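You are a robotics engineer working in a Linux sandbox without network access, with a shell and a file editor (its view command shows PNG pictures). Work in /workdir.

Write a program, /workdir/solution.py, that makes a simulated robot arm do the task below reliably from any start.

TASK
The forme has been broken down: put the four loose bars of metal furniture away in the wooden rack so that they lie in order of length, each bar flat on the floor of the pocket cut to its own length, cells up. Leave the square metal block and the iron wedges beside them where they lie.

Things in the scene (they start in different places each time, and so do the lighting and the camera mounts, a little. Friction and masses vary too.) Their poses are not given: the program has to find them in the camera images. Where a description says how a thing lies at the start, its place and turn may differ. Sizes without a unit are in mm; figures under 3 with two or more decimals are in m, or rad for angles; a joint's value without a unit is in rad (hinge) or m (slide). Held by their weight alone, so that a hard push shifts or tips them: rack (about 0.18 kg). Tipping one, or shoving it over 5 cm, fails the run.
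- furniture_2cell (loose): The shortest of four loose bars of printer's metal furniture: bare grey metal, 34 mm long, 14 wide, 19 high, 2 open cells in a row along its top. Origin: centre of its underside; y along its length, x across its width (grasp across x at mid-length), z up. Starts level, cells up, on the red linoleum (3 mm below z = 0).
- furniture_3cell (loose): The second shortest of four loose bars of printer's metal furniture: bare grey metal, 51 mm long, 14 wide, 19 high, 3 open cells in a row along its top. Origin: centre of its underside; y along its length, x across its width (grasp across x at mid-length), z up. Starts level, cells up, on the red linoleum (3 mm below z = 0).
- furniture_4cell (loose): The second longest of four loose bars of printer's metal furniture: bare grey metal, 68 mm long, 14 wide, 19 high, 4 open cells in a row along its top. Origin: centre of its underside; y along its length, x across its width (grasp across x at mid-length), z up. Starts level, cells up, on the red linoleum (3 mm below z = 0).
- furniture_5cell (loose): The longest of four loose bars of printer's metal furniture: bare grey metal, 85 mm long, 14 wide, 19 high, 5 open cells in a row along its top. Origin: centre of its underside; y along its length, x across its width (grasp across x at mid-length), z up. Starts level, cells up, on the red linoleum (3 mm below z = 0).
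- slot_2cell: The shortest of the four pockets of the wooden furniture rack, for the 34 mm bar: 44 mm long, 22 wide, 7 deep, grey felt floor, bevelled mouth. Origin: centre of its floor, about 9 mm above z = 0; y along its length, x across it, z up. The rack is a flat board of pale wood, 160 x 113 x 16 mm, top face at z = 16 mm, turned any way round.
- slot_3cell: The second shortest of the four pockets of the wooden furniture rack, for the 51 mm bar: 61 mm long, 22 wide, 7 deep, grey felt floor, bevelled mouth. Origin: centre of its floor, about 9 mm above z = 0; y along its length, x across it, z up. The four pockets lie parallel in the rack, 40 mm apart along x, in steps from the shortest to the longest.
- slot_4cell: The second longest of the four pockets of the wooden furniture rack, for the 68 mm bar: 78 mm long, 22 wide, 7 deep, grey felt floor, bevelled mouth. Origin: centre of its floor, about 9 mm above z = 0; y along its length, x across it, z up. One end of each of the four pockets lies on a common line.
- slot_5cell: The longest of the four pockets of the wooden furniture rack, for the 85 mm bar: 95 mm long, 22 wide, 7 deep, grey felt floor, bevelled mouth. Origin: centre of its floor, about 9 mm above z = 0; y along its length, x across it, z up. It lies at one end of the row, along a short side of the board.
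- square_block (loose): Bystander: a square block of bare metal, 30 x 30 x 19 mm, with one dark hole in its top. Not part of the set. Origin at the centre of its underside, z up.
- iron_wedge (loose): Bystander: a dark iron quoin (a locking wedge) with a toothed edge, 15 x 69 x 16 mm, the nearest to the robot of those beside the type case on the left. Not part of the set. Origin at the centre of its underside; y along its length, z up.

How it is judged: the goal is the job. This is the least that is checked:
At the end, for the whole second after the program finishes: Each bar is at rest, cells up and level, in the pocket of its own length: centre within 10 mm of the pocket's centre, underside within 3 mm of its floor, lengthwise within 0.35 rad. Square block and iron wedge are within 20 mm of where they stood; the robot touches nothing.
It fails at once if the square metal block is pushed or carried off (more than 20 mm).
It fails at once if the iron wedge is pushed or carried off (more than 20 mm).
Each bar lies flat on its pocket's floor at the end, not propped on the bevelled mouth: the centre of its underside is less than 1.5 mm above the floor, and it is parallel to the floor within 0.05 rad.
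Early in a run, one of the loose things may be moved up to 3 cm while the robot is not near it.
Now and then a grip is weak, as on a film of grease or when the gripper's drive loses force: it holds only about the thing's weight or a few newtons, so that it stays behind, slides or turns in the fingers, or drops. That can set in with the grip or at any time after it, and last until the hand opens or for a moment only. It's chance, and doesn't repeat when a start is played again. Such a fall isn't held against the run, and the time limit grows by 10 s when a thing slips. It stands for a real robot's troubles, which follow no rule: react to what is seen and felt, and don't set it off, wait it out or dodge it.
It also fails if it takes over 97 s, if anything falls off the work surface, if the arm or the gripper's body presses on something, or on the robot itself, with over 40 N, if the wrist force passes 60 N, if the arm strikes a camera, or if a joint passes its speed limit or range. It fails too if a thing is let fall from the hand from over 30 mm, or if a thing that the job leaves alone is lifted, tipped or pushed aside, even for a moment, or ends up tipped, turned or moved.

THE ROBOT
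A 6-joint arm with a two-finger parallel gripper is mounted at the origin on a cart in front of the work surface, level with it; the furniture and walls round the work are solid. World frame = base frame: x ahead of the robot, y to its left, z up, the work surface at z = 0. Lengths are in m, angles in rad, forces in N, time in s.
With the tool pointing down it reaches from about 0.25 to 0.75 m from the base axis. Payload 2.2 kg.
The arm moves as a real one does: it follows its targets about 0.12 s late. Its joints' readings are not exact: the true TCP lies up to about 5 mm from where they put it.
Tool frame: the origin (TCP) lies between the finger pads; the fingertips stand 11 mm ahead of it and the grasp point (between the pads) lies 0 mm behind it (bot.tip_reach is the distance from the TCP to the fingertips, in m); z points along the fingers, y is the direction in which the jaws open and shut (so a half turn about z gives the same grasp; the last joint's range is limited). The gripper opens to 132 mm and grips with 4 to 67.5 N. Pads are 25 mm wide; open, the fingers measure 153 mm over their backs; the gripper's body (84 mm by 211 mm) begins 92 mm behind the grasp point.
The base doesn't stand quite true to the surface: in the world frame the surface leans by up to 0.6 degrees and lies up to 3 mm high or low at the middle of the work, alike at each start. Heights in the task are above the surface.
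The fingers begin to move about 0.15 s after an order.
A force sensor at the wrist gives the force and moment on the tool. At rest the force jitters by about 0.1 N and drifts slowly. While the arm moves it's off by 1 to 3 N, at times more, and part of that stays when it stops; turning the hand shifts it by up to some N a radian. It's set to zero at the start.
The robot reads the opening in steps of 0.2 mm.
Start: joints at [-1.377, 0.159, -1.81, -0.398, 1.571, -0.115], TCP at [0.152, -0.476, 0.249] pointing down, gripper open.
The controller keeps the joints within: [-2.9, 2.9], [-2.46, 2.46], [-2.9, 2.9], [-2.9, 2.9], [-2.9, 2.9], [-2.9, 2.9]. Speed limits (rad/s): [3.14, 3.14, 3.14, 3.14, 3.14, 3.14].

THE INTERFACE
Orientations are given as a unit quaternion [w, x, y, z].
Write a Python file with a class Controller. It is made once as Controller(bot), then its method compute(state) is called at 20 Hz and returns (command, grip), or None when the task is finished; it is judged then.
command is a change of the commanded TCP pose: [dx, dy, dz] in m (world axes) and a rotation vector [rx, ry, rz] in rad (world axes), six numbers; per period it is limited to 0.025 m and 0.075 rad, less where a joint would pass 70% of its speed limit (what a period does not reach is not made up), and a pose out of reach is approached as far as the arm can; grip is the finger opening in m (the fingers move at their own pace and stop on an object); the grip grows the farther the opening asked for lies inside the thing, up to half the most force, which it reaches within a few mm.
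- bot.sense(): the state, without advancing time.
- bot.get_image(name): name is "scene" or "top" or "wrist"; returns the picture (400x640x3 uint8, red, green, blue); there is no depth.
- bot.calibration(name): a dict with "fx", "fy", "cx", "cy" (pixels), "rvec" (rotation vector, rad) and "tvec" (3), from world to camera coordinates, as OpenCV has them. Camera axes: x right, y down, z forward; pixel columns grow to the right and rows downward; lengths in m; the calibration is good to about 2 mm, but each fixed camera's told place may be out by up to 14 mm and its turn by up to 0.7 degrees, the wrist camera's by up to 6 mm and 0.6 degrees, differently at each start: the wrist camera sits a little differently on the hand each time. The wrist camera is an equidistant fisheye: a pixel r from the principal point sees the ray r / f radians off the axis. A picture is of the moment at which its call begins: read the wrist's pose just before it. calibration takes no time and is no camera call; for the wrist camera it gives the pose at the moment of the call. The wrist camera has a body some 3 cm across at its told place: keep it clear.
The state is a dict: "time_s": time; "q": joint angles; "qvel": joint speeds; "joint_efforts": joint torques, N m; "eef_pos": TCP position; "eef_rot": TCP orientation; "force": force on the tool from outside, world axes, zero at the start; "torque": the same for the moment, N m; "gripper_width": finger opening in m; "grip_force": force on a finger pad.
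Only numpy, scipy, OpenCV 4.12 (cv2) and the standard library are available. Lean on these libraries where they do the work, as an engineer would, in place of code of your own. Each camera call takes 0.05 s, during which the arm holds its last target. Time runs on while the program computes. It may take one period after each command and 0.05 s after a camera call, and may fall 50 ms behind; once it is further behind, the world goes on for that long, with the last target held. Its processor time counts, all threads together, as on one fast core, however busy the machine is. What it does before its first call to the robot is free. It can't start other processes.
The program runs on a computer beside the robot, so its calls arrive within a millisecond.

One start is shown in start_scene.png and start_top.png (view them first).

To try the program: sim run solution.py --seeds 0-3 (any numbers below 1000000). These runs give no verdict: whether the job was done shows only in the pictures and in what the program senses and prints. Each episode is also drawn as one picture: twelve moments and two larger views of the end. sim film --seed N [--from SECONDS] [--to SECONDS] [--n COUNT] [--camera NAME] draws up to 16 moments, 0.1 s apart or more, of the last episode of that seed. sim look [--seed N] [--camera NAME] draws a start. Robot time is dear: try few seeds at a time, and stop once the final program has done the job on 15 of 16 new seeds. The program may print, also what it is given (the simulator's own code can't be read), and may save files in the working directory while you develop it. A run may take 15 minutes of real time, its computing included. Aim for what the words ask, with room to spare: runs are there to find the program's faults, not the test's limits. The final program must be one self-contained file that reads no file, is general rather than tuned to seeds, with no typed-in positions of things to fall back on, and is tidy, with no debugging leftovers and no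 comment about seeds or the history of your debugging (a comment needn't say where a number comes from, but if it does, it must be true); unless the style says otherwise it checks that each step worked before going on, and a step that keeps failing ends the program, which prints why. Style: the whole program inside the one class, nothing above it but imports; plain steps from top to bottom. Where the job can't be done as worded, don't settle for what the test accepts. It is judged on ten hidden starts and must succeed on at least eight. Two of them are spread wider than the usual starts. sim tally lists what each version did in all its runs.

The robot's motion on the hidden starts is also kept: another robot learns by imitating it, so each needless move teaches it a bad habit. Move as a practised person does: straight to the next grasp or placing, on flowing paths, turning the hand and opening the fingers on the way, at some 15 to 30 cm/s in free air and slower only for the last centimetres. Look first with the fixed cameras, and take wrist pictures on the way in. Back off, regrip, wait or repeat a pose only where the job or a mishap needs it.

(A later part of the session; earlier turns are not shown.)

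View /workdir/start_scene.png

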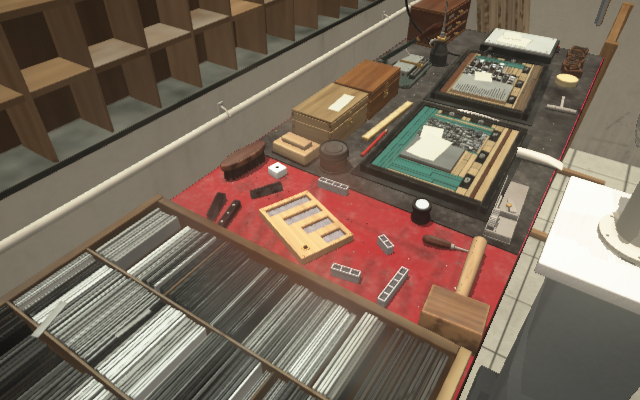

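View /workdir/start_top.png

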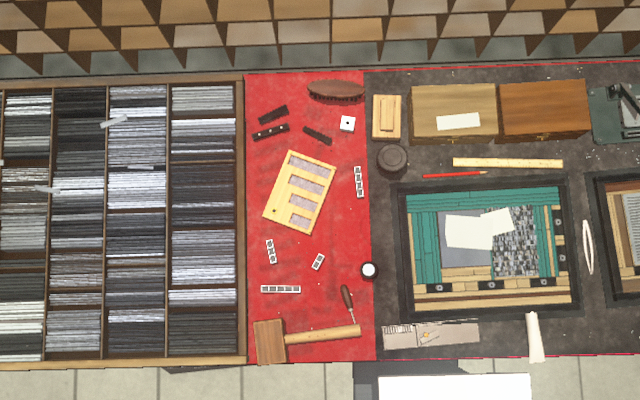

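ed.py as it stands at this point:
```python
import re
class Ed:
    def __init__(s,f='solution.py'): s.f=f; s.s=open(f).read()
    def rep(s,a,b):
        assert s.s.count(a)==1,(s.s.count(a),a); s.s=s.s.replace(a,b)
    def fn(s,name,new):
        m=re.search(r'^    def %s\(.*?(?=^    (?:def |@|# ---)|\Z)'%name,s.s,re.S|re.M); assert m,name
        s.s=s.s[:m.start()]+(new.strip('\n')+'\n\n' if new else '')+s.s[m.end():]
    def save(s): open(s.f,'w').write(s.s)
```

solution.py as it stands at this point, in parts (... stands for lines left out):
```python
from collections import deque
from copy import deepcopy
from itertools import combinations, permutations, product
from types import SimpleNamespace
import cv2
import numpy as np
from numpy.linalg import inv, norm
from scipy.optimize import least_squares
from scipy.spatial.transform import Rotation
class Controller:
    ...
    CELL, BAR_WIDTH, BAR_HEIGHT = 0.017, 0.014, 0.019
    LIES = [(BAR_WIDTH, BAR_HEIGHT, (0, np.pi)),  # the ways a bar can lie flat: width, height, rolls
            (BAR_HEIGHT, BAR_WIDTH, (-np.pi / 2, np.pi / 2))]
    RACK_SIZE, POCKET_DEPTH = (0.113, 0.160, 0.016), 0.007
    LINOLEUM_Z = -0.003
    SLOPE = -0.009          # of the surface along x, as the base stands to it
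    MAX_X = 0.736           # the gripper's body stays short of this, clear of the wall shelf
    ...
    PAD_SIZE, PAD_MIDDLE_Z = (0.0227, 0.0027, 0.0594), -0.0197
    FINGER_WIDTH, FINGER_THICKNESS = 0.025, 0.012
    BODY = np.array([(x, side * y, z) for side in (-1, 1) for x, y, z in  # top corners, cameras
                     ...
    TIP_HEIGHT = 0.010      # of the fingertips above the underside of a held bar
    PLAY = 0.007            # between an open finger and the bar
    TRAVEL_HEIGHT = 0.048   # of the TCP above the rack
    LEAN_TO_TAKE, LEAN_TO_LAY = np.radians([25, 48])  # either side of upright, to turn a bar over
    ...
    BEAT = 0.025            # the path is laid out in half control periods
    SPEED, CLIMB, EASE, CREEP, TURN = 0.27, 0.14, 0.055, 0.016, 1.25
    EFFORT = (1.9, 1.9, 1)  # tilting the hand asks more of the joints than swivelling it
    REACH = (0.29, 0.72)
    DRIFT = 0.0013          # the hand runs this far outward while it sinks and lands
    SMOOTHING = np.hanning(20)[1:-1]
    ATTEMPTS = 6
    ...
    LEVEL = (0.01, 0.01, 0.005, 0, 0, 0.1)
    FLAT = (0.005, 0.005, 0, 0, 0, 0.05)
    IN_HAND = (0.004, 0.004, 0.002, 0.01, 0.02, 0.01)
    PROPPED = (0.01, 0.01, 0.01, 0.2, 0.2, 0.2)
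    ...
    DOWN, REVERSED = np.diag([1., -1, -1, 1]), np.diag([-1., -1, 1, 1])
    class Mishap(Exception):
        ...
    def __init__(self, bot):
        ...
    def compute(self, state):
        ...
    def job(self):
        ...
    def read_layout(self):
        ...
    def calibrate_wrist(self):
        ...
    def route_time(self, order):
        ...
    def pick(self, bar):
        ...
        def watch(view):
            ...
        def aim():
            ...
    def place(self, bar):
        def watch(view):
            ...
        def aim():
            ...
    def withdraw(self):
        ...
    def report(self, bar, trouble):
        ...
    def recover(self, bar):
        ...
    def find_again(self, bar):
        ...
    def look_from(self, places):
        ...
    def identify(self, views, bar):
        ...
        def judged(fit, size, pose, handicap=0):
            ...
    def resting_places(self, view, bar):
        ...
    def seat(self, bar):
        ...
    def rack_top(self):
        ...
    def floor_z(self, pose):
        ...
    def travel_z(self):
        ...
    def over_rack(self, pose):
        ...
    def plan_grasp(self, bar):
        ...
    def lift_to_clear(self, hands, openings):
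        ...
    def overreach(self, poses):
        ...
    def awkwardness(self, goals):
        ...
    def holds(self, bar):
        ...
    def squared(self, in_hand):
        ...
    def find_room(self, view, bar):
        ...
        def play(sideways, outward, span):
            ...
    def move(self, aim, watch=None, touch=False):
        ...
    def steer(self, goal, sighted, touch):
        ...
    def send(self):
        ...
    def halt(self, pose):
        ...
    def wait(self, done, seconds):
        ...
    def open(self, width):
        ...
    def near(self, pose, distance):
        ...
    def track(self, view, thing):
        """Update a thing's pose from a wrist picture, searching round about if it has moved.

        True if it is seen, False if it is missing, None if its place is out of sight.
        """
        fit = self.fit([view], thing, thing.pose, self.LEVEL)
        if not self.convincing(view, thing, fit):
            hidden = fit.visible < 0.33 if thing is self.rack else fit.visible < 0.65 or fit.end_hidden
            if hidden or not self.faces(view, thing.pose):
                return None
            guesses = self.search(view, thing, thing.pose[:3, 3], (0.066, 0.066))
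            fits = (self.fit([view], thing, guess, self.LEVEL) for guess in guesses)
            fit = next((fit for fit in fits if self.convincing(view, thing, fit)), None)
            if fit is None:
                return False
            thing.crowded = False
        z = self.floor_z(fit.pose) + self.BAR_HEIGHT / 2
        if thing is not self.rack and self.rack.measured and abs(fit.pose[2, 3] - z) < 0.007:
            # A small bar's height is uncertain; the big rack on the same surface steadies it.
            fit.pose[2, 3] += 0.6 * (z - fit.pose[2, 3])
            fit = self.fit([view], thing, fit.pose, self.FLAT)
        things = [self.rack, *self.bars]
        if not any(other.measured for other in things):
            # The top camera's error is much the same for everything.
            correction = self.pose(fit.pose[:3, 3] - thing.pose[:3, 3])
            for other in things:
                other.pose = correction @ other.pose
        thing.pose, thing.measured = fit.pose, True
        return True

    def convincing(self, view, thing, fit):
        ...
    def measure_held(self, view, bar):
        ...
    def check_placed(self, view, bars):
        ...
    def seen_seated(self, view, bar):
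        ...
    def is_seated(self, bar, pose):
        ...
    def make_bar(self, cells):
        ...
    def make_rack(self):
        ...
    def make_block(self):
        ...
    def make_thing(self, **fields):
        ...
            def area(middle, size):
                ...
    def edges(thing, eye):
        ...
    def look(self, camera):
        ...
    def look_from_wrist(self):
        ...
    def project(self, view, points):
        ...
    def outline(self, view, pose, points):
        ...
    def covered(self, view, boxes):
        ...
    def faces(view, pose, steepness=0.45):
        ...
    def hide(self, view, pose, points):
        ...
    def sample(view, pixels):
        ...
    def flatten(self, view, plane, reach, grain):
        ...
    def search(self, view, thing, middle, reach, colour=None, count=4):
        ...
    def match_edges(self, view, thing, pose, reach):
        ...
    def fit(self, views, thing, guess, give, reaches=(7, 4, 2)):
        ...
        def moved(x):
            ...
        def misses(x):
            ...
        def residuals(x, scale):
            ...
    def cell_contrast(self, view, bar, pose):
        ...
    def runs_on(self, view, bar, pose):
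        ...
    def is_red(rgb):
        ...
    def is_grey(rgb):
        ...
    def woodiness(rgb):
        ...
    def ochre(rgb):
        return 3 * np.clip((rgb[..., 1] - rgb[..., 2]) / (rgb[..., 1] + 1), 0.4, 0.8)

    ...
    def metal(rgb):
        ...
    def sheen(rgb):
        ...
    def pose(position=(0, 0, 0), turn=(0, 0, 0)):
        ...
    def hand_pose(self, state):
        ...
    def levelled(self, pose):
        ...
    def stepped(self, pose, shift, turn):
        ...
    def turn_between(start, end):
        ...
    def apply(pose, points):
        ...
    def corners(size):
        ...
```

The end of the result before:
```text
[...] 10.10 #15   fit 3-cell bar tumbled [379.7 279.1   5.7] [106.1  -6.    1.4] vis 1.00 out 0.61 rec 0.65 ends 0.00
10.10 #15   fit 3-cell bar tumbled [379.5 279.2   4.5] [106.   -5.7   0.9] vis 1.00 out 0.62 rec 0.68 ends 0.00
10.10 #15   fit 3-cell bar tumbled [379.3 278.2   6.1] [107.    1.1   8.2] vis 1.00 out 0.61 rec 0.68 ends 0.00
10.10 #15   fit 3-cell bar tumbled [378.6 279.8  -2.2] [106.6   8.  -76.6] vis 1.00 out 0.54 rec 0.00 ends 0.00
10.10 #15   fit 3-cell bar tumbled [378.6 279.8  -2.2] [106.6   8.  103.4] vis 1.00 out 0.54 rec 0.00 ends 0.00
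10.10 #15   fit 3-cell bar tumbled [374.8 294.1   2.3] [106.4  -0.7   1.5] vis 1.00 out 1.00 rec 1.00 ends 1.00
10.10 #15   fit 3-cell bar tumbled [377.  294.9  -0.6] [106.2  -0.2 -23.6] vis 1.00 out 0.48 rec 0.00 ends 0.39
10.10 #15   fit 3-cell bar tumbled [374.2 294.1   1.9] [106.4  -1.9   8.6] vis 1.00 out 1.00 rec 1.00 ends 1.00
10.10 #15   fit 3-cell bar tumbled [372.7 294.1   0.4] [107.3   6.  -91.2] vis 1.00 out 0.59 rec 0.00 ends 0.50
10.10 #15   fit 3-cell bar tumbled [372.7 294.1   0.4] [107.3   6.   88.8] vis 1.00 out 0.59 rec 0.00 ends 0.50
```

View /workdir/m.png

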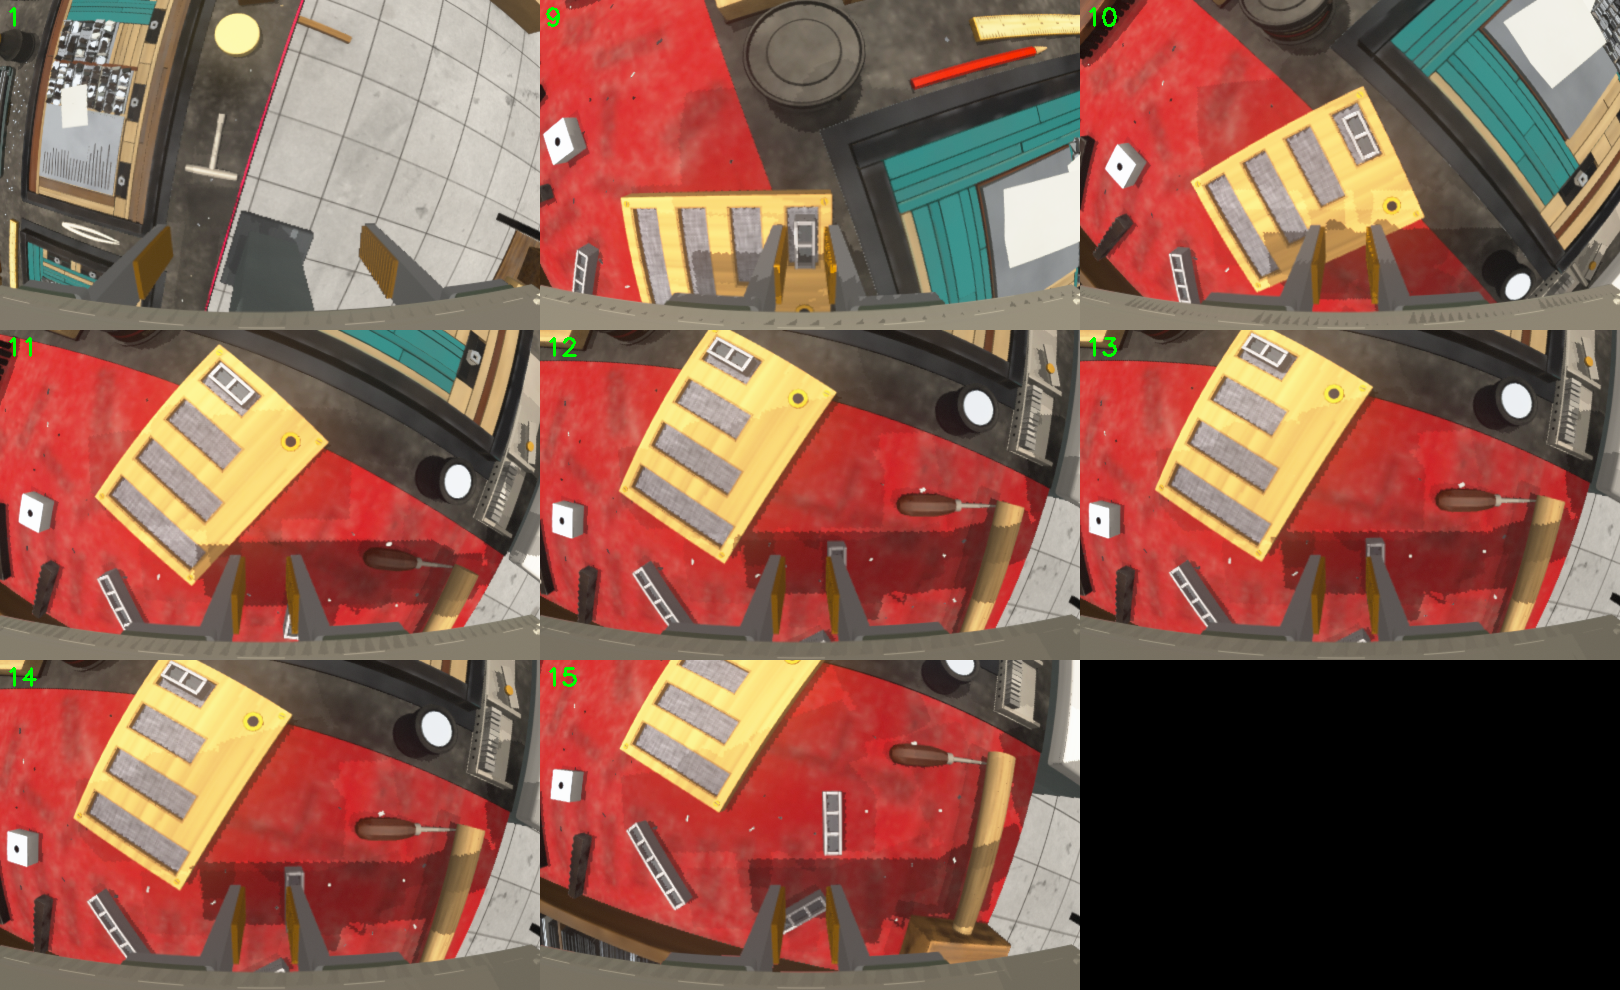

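```bash
cd /workdir && cat util.py | head -40; cat > t20.py <<'E'
import pickle,glob,cv2,numpy as np
from types import SimpleNamespace
from numpy.linalg import inv
from solution import Controller
np.set_printoptions(precision=2,suppress=True)
class B:
    tip_reach=.011
    def __init__(s,e): s.e=e
    def sense(s): return s.e[1]
    def calibration(s,n): return s.e[2]
    def get_image(s,n): return s.e[3]
seen=set();ims=[]
for f in sorted(glob.glob('data/r_*.pkl')):
    try: L=pickle.load(open(f,'rb'))[0]
    except Exception: continue
    e=next(e for e in L if e[0]=='wrist')
    k=L[0][2]['tvec'].tobytes()
    if k in seen or e[1]['time_s']>.3: continue
    seen.add(k)
    if 'c' not in globals(): c=Controller(B(e))
    c.bot=B(e); c.state=e[1]
    y=(c.state["gripper_width"]+c.PAD_SIZE[1])/2
    pads=SimpleNamespace(size=np.array(c.PAD_SIZE),recesses=[],colour=c.ochre,boxes=[(0,s*y,c.PAD_MIDDLE_Z) for s in (-1,1)])
    v=c.look('wrist'); ft=c.fit([v],pads,v.hand,[.004]*3+[.006]*3,(18,10,4,2,2))
    print(f,round(ft.outline,2),(inv(v.hand)@ft.pose)[:3,3]*1e3)
    if ft.outline<.95:
        m=c.match_edges(v,pads,ft.pose,2); P=c.project(v,c.apply(ft.pose,m.points))
        I=cv2.resize(e[3][200:320,150:490,::-1],None,fx=5,fy=5,interpolation=cv2.INTER_NEAREST)
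        O=cv2.resize(np.uint8((c.ochre(v.image)[200:320,150:490]-1.2)/1.2*255),None,fx=5,fy=5,interpolation=cv2.INTER_NEAREST)
        for p,g in zip(P,m.flags[1]): cv2.circle(I,(int((p[0]-150+.5)*5),int((p[1]-200+.5)*5)),2,(0,255,0) if g else (0,0,255),-1)
        ims+=[I,cv2.cvtColor(O,8)]
cv2.imwrite('m.png',np.vstack(ims[:4]))
E
python3 t20.py
```

View /workdir/m.png

```text
import cv2,numpy as np,pickle
from scipy.spatial.transform import Rotation as R
np.set_printoptions(precision=4,suppress=True,linewidth=170)
def proj(c,P,fish):
    X=P@R.from_rotvec(np.ravel(c['rvec'])).as_matrix().T+np.ravel(c['tvec'])
    r=np.hypot(X[...,0],X[...,1])+1e-9
    k=np.arctan2(r,X[...,2])/r if fish else 1/X[...,2]
    return np.stack([c['fx']*k*X[...,0]+c['cx'],c['fy']*k*X[...,1]+c['cy']],-1)
def rect(l,cx,cy,h,res,z=.016):
    a=np.arange(-h,h,res); X,Y=np.meshgrid(cx-a,cy-a,indexing='ij')
    uv=proj(l[2],np.stack([X,Y,X*0+z],-1),l[0]=='wrist').astype(np.float32)
    return cv2.remap(l[3],uv,None,cv2.INTER_CUBIC)[:,:,::-1]
data/r_0f071.pkl 1.0 [ 0.82  1.66 -4.56]
data/r_169e3.pkl 1.0 [-1.13  2.41 -7.07]
data/r_1cd83.pkl 0.76 [ 0.48 -0.61 -2.4 ]
data/r_1eb0a.pkl 0.99 [-2.69  3.21 -3.69]
data/r_25516.pkl 0.99 [ 2.45  0.97 -6.14]
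data/r_2b775.pkl 1.0 [ 1.31  5.58 -0.03]
data/r_46288.pkl 1.0 [ 0.27  3.4  -6.77]
data/r_4b08e.pkl 1.0 [-1.7  -2.33 -2.59]
data/r_5e11b.pkl 0.97 [4.98 3.19 0.02]
data/r_7ea99.pkl 0.98 [-1.75 -2.39 -3.11]
data/r_8d5a1.pkl 0.98 [ 5.52 -3.03 -0.41]
data/r_c232e.pkl 1.0 [-0.36 -2.48  2.4 ]
data/r_c4a7b.pkl 0.99 [ 3.37  1.8  -6.71]
```

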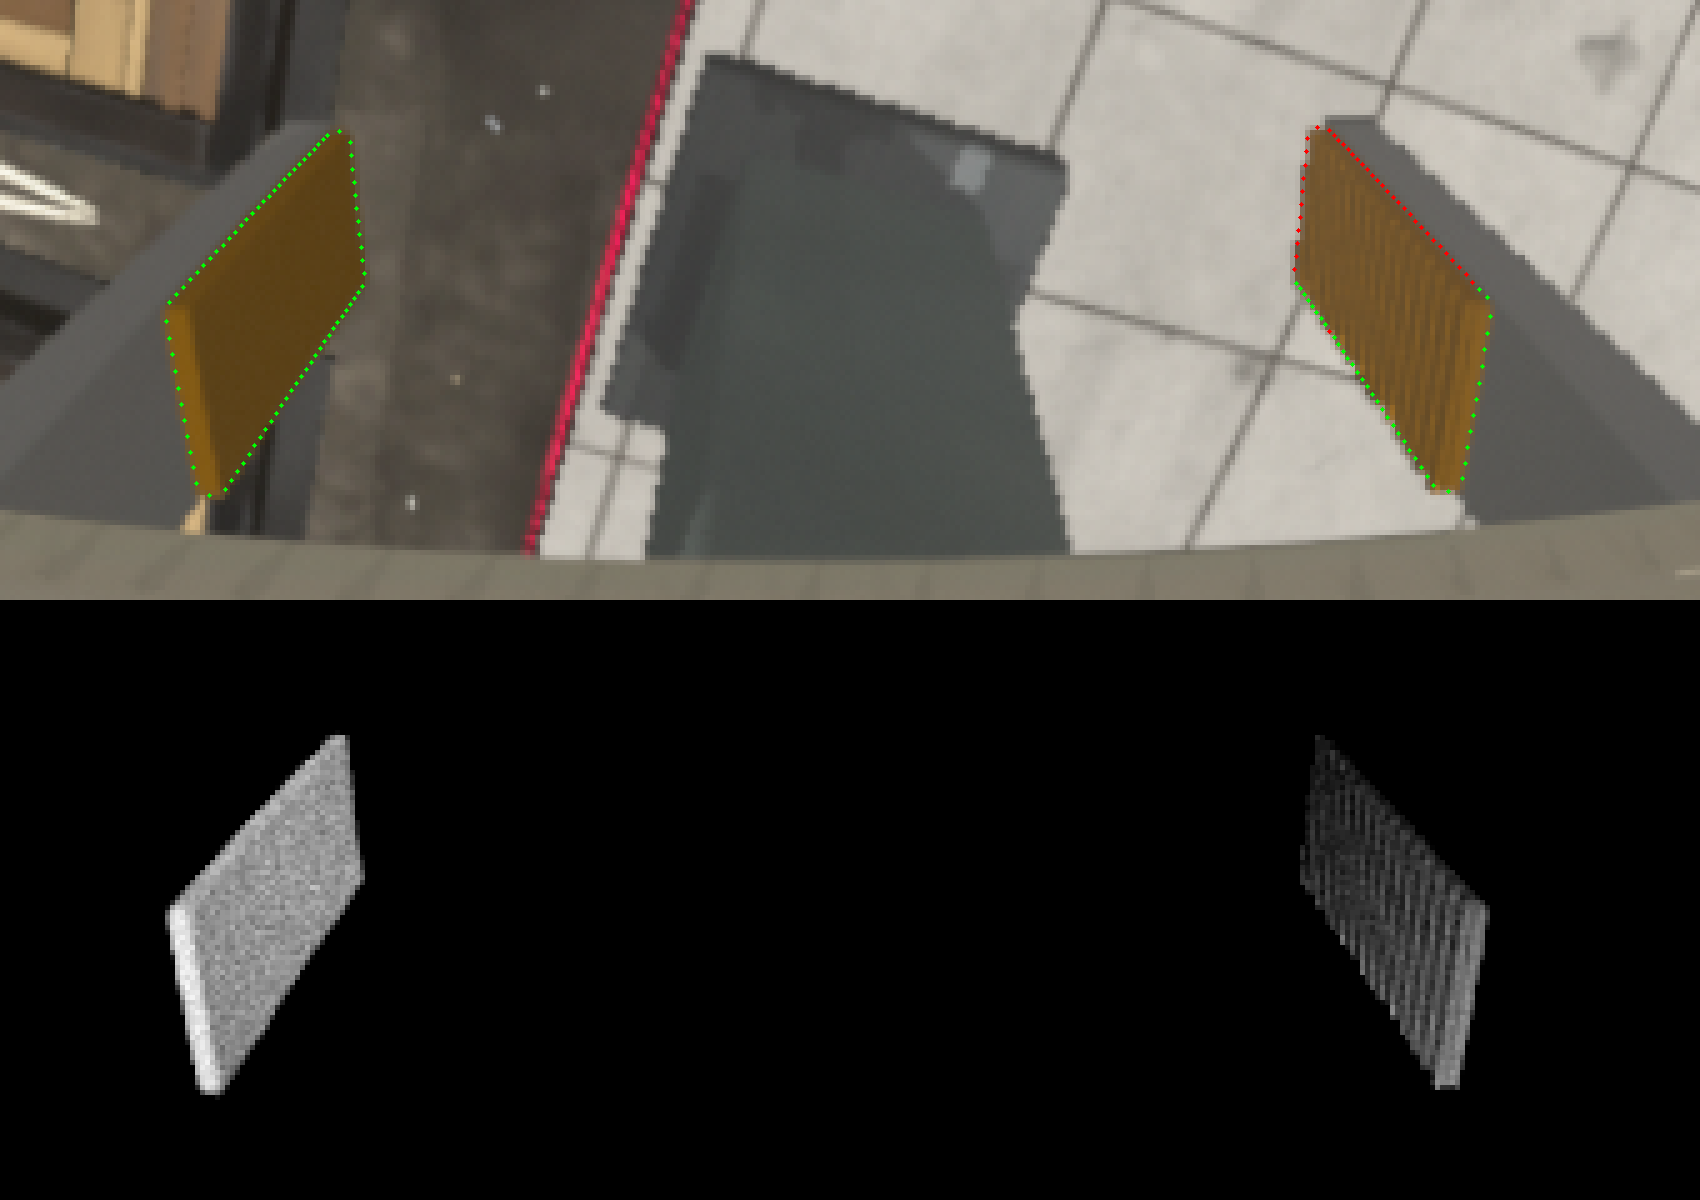

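```bash
cd /workdir && sim look --seed 42 --camera wrist; ls pics | grep -i look | head -50 | tr '\n' ' '; python3 - <<'E'
import pickle,glob,numpy as np,cv2
from scipy.spatial.transform import Rotation as R
np.set_printoptions(precision=4,suppress=True,linewidth=200)
for f in ['0f071','169e3','1cd83','1eb0a','25516','2b775']:
    e=pickle.load(open(f'data/r_{f}.pkl','rb'))[0][1]; c=e[2]
    print(c['fx'],c['cx'],c['cy'],np.ravel(c['rvec']),-R.from_rotvec(np.ravel(c['rvec'])).inv().apply(np.ravel(c['tvec'])),e[1]['eef_pos'])
E
```

```text
picture: /workdir/pics/look_39.png
look_1.png look_10.png look_11.png look_12.png look_13.png look_14.png look_15.png look_16.png look_17.png look_18.png look_19.png look_2.png look_20.png look_21.png look_22.png look_23.png look_24.png look_25.png look_26.png look_27.png look_28.png look_29.png look_3.png look_30.png look_31.png look_32.png look_33.png look_34.png look_35.png look_36.png look_37.png look_38.png look_39.png look_4.png look_5.png look_6.png look_7.png look_8.png look_9.png 309.70691628693146 315.8658829832823 202.5959203925738 [-0.4715  3.0449  0.373 ] [ 0.1755 -0.5492  0.4375] [ 0.1519 -0.4759  0.2486]
309.70691628693146 315.8658829832823 202.5959203925738 [-0.4715  3.0449  0.373 ] [ 0.1755 -0.5492  0.4375] [ 0.1519 -0.4759  0.2486]
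309.70691628693146 315.8658829832823 202.5959203925738 [-0.4715  3.0449  0.373 ] [ 0.1755 -0.5492  0.4375] [ 0.1519 -0.4759  0.2486]
309.70691628693146 315.8658829832823 202.5959203925738 [-0.4715  3.0449  0.373 ] [ 0.1755 -0.5492  0.4375] [ 0.1519 -0.4759  0.2486]
309.70691628693146 315.8658829832823 202.5959203925738 [-0.4715  3.0449  0.373 ] [ 0.1755 -0.5492  0.4375] [ 0.1519 -0.4759  0.2486]
309.70691628693146 315.8658829832823 202.5959203925738 [-0.4715  3.0449  0.373 ] [ 0.1754 -0.5492  0.4375] [ 0.1519 -0.4759  0.2486]
```

```bash
cd /workdir && mkdir -p wl && for s in $(seq 42 91); do p=$(sim look --seed $s --camera wrist | awk '{print $2}'); cp $p wl/$s.png; done; cat > t21.py <<'E'
import pickle,glob,cv2,numpy as np
from types import SimpleNamespace
from numpy.linalg import inv
from solution import Controller
np.set_printoptions(precision=2,suppress=True,linewidth=200)
class B:
    tip_reach=.011
    def __init__(s,e): s.e=e
    def sense(s): return s.e[1]
    def calibration(s,n): return s.e[2]
    def get_image(s,n): return s.e[3]
e0=pickle.load(open('data/r_1cd83.pkl','rb'))[0][1]
c=Controller(B(e0)); c.state=e0[1]
def mk(lo,hi,k): return lambda rgb: k*np.clip((rgb[...,1]-rgb[...,2])/(rgb[...,1]+1),lo,hi)
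cols=[mk(.4,.8,3),mk(.3,.8,3),mk(.25,.7,3),mk(.15,.7,3)]
A=[]
for f in sorted(glob.glob('wl/*.png')):
    I=cv2.imread(f)[:,:,::-1]
    if I.shape[:2]!=(400,640): I=cv2.resize(I,(640,400),interpolation=cv2.INTER_AREA)
    c.bot=B((*e0[:3],I)); v=c.look('wrist'); o=[];P=[]
    y=(c.state["gripper_width"]+c.PAD_SIZE[1])/2
    for col in cols:
        pads=SimpleNamespace(size=np.array(c.PAD_SIZE),recesses=[],colour=col,boxes=[(0,s*y,c.PAD_MIDDLE_Z) for s in (-1,1)])
        ft=c.fit([v],pads,v.hand,[.004]*3+[.006]*3,(18,10,4,2,2)); o.append(ft.outline); P.append((inv(v.hand)@ft.pose)[:3,3]*1e3)
    print(f,np.array(o),P[0],*[p-P[0] for p in P[1:]]); A.append(o)
print(np.min(A,0))
E
python3 t21.py
```

```text
wl/42.png [0.77 1.   1.   1.  ] [ 0.46 -0.61 -2.42] [-0.09  0.02 -0.1 ] [-0.09  0.02 -0.14] [-0.02  0.04 -0.15]
wl/43.png [1. 1. 1. 1.] [ 5.17  1.76 -3.45] [0.03 0.01 0.  ] [ 0.05  0.01 -0.  ] [ 0.05  0.   -0.05]
wl/44.png [0.99 1.   1.   1.  ] [-0.37 -2.02 -6.33] [0.01 0.   0.02] [ 0.05 -0.01 -0.  ] [ 0.05 -0.01 -0.04]
wl/45.png [0.99 1.   1.   1.  ] [-2.41  1.58 -0.52] [ 0.05  0.01 -0.  ] [0.11 0.01 0.01] [ 0.12 -0.   -0.03]
wl/46.png [0.92 0.99 0.99 1.  ] [ 4.81  1.15 -2.62] [0.03 0.   0.01] [ 0.03 -0.    0.01] [ 0.09  0.01 -0.04]
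wl/47.png [0.98 0.98 0.99 0.99] [2.83 1.27 1.71] [-0.02  0.02 -0.01] [ 0.06  0.06 -0.03] [ 0.1   0.05 -0.04]
wl/48.png [0.98 0.99 0.99 0.99] [ 6.2  -1.89 -0.37] [0.01 0.   0.  ] [ 0.02 -0.01  0.  ] [ 0.02 -0.   -0.06]
wl/49.png [0.7 1.  1.  1. ] [ 3.31  3.74 -2.89] [-0.16  0.02 -0.04] [-0.13 -0.   -0.1 ] [-0.04  0.01 -0.14]
wl/50.png [0.99 0.99 1.   1.  ] [ 0.88  4.04 -2.74] [ 0.05  0.01 -0.02] [ 0.09  0.   -0.06] [ 0.11  0.01 -0.07]
wl/51.png [0.99 0.99 0.99 0.99] [ 2.52 -0.41  2.41] [0.06 0.01 0.  ] [0.12 0.03 0.03] [0.11 0.03 0.03]
wl/52.png [1. 1. 1. 1.] [-3.37  1.03  2.4 ] [ 0.06  0.01 -0.02] [0.06 0.   0.  ] [ 0.05 -0.   -0.05]
wl/53.png [1. 1. 1. 1.] [2.3  0.61 0.63] [-0.   -0.   -0.07] [ 0.03  0.   -0.12] [ 0.08  0.01 -0.15]
wl/54.png [1. 1. 1. 1.] [ 1.08 -1.62  1.79] [ 0.03  0.02 -0.04] [ 0.09  0.05 -0.02] [ 0.11  0.04 -0.03]
wl/55.png [0.99 1.   0.99 1.  ] [ 3.77  0.42 -6.24] [ 0.03  0.02 -0.01] [0.08 0.04 0.01] [ 0.09  0.02 -0.02]
wl/56.png [1. 1. 1. 1.] [ 4.69  3.59 -0.14] [ 0.   -0.   -0.05] [ 0.01 -0.02 -0.11] [ 0.06 -0.03 -0.15]
wl/57.png [1. 1. 1. 1.] [ 3.68  1.2  -6.63] [0.02 0.01 0.01] [0.09 0.03 0.03] [0.12 0.02 0.03]
wl/58.png [1. 1. 1. 1.] [ 3.54 -0.24 -2.55] [0.1  0.01 0.01] [ 0.16  0.02 -0.06] [ 0.23  0.02 -0.06]
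wl/59.png [1. 1. 1. 1.] [ 2.73  0.02 -1.37] [0.02 0.03 0.03] [0.06 0.02 0.03] [ 0.07  0.01 -0.02]
wl/60.png [1. 1. 1. 1.] [ 5.13  5.24 -1.22] [0.07 0.   0.  ] [ 0.1  -0.    0.02] [ 0.09  0.02 -0.02]
wl/61.png [0.7  0.76 0.78 0.95] [-1.86 -1.1  -0.54] [-0.06  0.01 -0.1 ] [-0.06  0.05 -0.18] [-0.08  0.03 -0.15]
wl/62.png [0.99 0.99 1.   1.  ] [-2.49  0.47 -3.87] [ 0.07  0.01 -0.  ] [0.1  0.04 0.03] [0.1  0.03 0.01]
wl/63.png [0.99 1.   1.   0.99] [ 0.08 -1.38 -0.94] [0.06 0.02 0.01] [ 0.09  0.03 -0.04] [ 0.09  0.01 -0.03]
wl/64.png [0.84 0.97 1.   1.  ] [ 1.39 -0.45  1.48] [-0.05 -0.01  0.02] [-0.03  0.01  0.04] [ 0.05 -0.01  0.01]
wl/65.png [1. 1. 1. 1.] [-0.25 -1.05 -4.77] [ 0.02  0.   -0.02] [ 0.04  0.02 -0.08] [ 0.03  0.03 -0.07]
wl/66.png [0.76 1.   1.   1.  ] [ 1.31 -3.35 -0.53] [-0.16 -0.01 -0.08] [-0.14 -0.01 -0.11] [-0.07  0.01 -0.13]
wl/67.png [1. 1. 1. 1.] [-3.65  5.14 -0.16] [ 0.03  0.01 -0.05] [ 0.08  0.01 -0.03] [ 0.07  0.01 -0.03]
wl/68.png [1. 1. 1. 1.] [ 1.82  1.57 -4.39] [0.01 0.   0.01] [ 0.03  0.01 -0.01] [ 0.07  0.02 -0.06]
wl/69.png [0.75 0.91 1.   1.  ] [ 5.75  2.6  -2.15] [-0.14  0.   -0.11] [-0.15 -0.01 -0.17] [-0.06 -0.   -0.18]
wl/70.png [0.99 0.99 0.99 1.  ] [ 0.56 -3.52 -4.37] [0.02 0.01 0.03] [0.02 0.01 0.03] [0.06 0.01 0.03]
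wl/71.png [1. 1. 1. 1.] [-1.34  1.8  -1.78] [ 0.07  0.01 -0.  ] [ 0.11 -0.   -0.01] [ 0.11 -0.01 -0.05]
wl/72.png [1. 1. 1. 1.] [ 3.74  2.79 -6.02] [ 0.04  0.02 -0.04] [ 0.07  0.03 -0.05] [ 0.07  0.02 -0.05]
wl/73.png [1. 1. 1. 1.] [ 3.32 -0.2  -3.33] [ 0.03 -0.01 -0.07] [ 0.06  0.02 -0.05] [ 0.08  0.03 -0.07]
wl/74.png [0.98 0.98 0.99 0.99] [3.74 2.4  1.4 ] [ 0.06  0.01 -0.02] [ 0.03  0.   -0.01] [ 0.01 -0.01 -0.01]
wl/75.png [1. 1. 1. 1.] [-3.51 -0.88 -0.95] [ 0.05  0.02 -0.01] [ 0.11  0.04 -0.01] [ 0.12  0.04 -0.02]
wl/76.png [1. 1. 1. 1.] [-1.44 -1.31 -3.97] [ 0.02 -0.01 -0.06] [ 0.02 -0.03 -0.08] [ 0.02 -0.02 -0.07]
wl/77.png [1.   1.   1.   0.98] [-1.18 -0.38 -3.03] [ 0.06 -0.   -0.06] [ 0.16 -0.   -0.1 ] [ 0.21 -0.02 -0.13]
wl/78.png [1. 1. 1. 1.] [-3.19  5.41 -1.65] [ 0.01  0.01 -0.02] [0.07 0.03 0.02] [0.12 0.04 0.01]
wl/79.png [1. 1. 1. 1.] [-3.57  0.37  0.14] [0.04 0.   0.  ] [ 0.03 -0.    0.01] [ 0.05  0.02 -0.02]
wl/80.png [0.99 0.99 1.   1.  ] [ 2.19 -3.05 -4.27] [ 0.01  0.01 -0.  ] [0.04 0.04 0.04] [0.09 0.03 0.  ]
wl/81.png [1. 1. 1. 1.] [ 3.06  4.34 -5.25] [ 0.03 -0.01 -0.06] [ 0.08 -0.01 -0.07] [ 0.08 -0.   -0.07]
wl/82.png [0.95 0.99 1.   1.  ] [ 1.35  0.28 -5.04] [ 0.01  0.02 -0.01] [0.02 0.03 0.01] [ 0.09  0.02 -0.01]
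wl/83.png [1. 1. 1. 1.] [-0.05 -0.25 -4.93] [0.06 0.02 0.03] [0.08 0.01 0.01] [ 0.07 -0.   -0.02]
wl/84.png [0.94 0.99 1.   1.  ] [-1.66  1.39 -1.  ] [ 0.08  0.01 -0.02] [ 0.13  0.01 -0.05] [ 0.15 -0.   -0.1 ]
wl/85.png [0.99 0.99 1.   1.  ] [-2.95  1.78  2.05] [-0.01  0.02 -0.01] [ 0.02  0.02 -0.1 ] [ 0.07  0.01 -0.13]
wl/86.png [0.99 0.99 0.98 0.99] [-0.35 -0.27 -3.81] [ 0.03 -0.    0.  ] [ 0.06  0.01 -0.01] [ 0.04  0.01 -0.03]
wl/87.png [1. 1. 1. 1.] [-3.23 -0.65  1.51] [0.03 0.   0.01] [0.04 0.01 0.03] [ 0.05 -0.01 -0.03]
wl/88.png [1.   1.   1.   0.99] [ 2.55  1.73 -3.99] [-0.02  0.03  0.01] [-0.02  0.03 -0.06] [ 0.03  0.03 -0.14]
wl/89.png [1. 1. 1. 1.] [-4.63  1.52 -4.92] [-0.01  0.03 -0.03] [ 0.06  0.03 -0.04] [ 0.1   0.03 -0.05]
wl/90.png [1. 1. 1. 1.] [-0.03  1.85  0.19] [ 0.03  0.01 -0.05] [ 0.08  0.01 -0.04] [ 0.08  0.   -0.04]
wl/91.png [0.82 1.   1.   1.  ] [ 3.49  3.85 -4.26] [-0.1  -0.01 -0.06] [-0.09 -0.   -0.06] [-0.01  0.01 -0.09]
[0.7  0.76 0.78 0.95]
```

```bash
cd /workdir && cat > e2.py <<'E'
from ed import Ed
e=Ed()
e.rep("(rgb[..., 1] + 1), 0.4, 0.8)","(rgb[..., 1] + 1), 0.15, 0.7)")
e.rep('''            fits = (self.fit([view], thing, guess, self.LEVEL) for guess in guesses)
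            fit = next((fit for fit in fits if self.convincing(view, thing, fit)), None)
            if fit is None:
                return False
            thing.crowded = False
''','''            fits = [self.fit([view], thing, guess, self.LEVEL) for guess in guesses]
            fit = next((fit for fit in fits if self.convincing(view, thing, fit)), None)
            thing.crowded = False
            if fit is None:
                # A glimpse of it past a finger is enough to steer by for the next picture.
                thing.pose = next((fit.pose for fit in fits if min(fit.outline, fit.recesses) > 0.85
                                   and norm((fit.pose - thing.pose)[:2, 3]) < 0.035), thing.pose)
                return False
''')
e.save()
E
python3 e2.py; cat t6.py; mkdir -p tl; for s in $(seq 42 91); do p=$(sim look --seed $s --camera top | awk '{print $2}'); cp $p tl/$s.png; done
```

```text
from util import *
L=pickle.load(open('data/p1.pkl','rb'))[0]
class Bot:
    tip_reach=.011
    def sense(s): return s.l[1]
    def calibration(s,n): return s.l[2]
    def get_image(s,n): return s.l[3]
if __name__=='__main__':
  om=cv2.minMaxLoc; S=[]
  def mm(a):
    r=om(a); S.append(r[1]); return r
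  cv2.minMaxLoc=mm
  src=open('solution.py').read().replace('best.max() > 0.2:','True:')
  for g0,k in ((0,0),):
    g={}; exec(src.replace("return np.clip((grey - 0.5) / 0.2, 0, 1)",f"return (1+{k}*(rgb[...,2]/128-1))*np.clip((grey - {g0}) / 0.2, 0, 1)"),g)
    b=Bot(); c=g['Controller'](b); S.clear()
    for f in ['start_top.png']+[f'pics/look_{i}.png' for i in [1,2,3,4]+list(range(7,39))]:
        im=cv2.imread(f); b.l=L[0][:3]+(im[:,:,::-1].copy(),); c.read_layout()
    A=np.array(S).reshape(-1,6,4); print(g0,k,A[...,0].min(0),(A[...,0]/A[...,1]).min(0),np.sort(A[:,:,0]/A[:,:,1],0)[:4],np.argmin(A[:,:,0]/A[:,:,1],0))
```

```bash
cd /workdir && cat > t22.py <<'E'
from t6 import *
import glob
om=cv2.minMaxLoc; S=[]
def mm(a):
    r=om(a); S.append(r[1]); return r
cv2.minMaxLoc=mm
g={}; exec(open('solution.py').read().replace('best.max() > 0.2:','True:'),g)
b=Bot(); c=g['Controller'](b); ims=[]; fs=sorted(glob.glob('tl/*.png'))
for f in fs:
    im=cv2.imread(f); b.l=L[0][:3]+(im[:,:,::-1].copy(),); c.read_layout(); v=c.look('top')
    I=cv2.resize(im,None,fx=2,fy=2,interpolation=cv2.INTER_CUBIC)
    for t,col in zip([c.rack,c.block]+c.bars,[(255,0,0),(255,0,255),(0,255,0),(255,255,0),(0,255,255),(255,128,0)]):
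        P=cv2.convexHull(np.int32(2*c.project(v,c.apply(t.pose,c.corners(t.size+(.008,.008,0))))+1)); cv2.polylines(I,[P],1,col,1)
    for t,col in zip(c.bars,[(0,255,0),(255,255,0),(0,255,255),(255,128,0)]): cv2.circle(I,np.int32(2*c.project(v,c.seat(t)[None,:3,3])[0]),3,col,-1)
    u,w=np.int32(2*c.project(v,np.array([[.5,.28,0]]))[0]); ims.append(cv2.putText(cv2.getRectSubPix(I,(330,330),(int(u),int(w))),f[3:5],(3,20),0,.7,(0,255,0),2))
A=np.array(S).reshape(-1,6,4); print(A[...,0].min(0),np.sort(A[:,:,0]/A[:,:,1],0)[:4],42+np.argmin(A[:,:,0]/A[:,:,1],0))
for k,n in enumerate(('m.png','m2.png')): cv2.imwrite(n,np.vstack([np.hstack(ims[25*k+i:25*k+i+5]) for i in range(0,25,5)]))
E
python3 t22.py
```

View /workdir/m.png

View /workdir/m2.png

```text
[1.7748 1.5259 1.4755 1.448  1.5696 1.5324] [[1.3417 1.363  1.192  1.1531 1.2491 1.6252]
 [1.4062 1.3723 1.2294 1.2039 1.3341 1.6769]
 [1.4179 1.4154 1.2404 1.256  1.36   1.6872]
 [1.4276 1.4416 1.2421 1.2665 1.3635 1.707 ]] [43 80 42 73 87 66]
```

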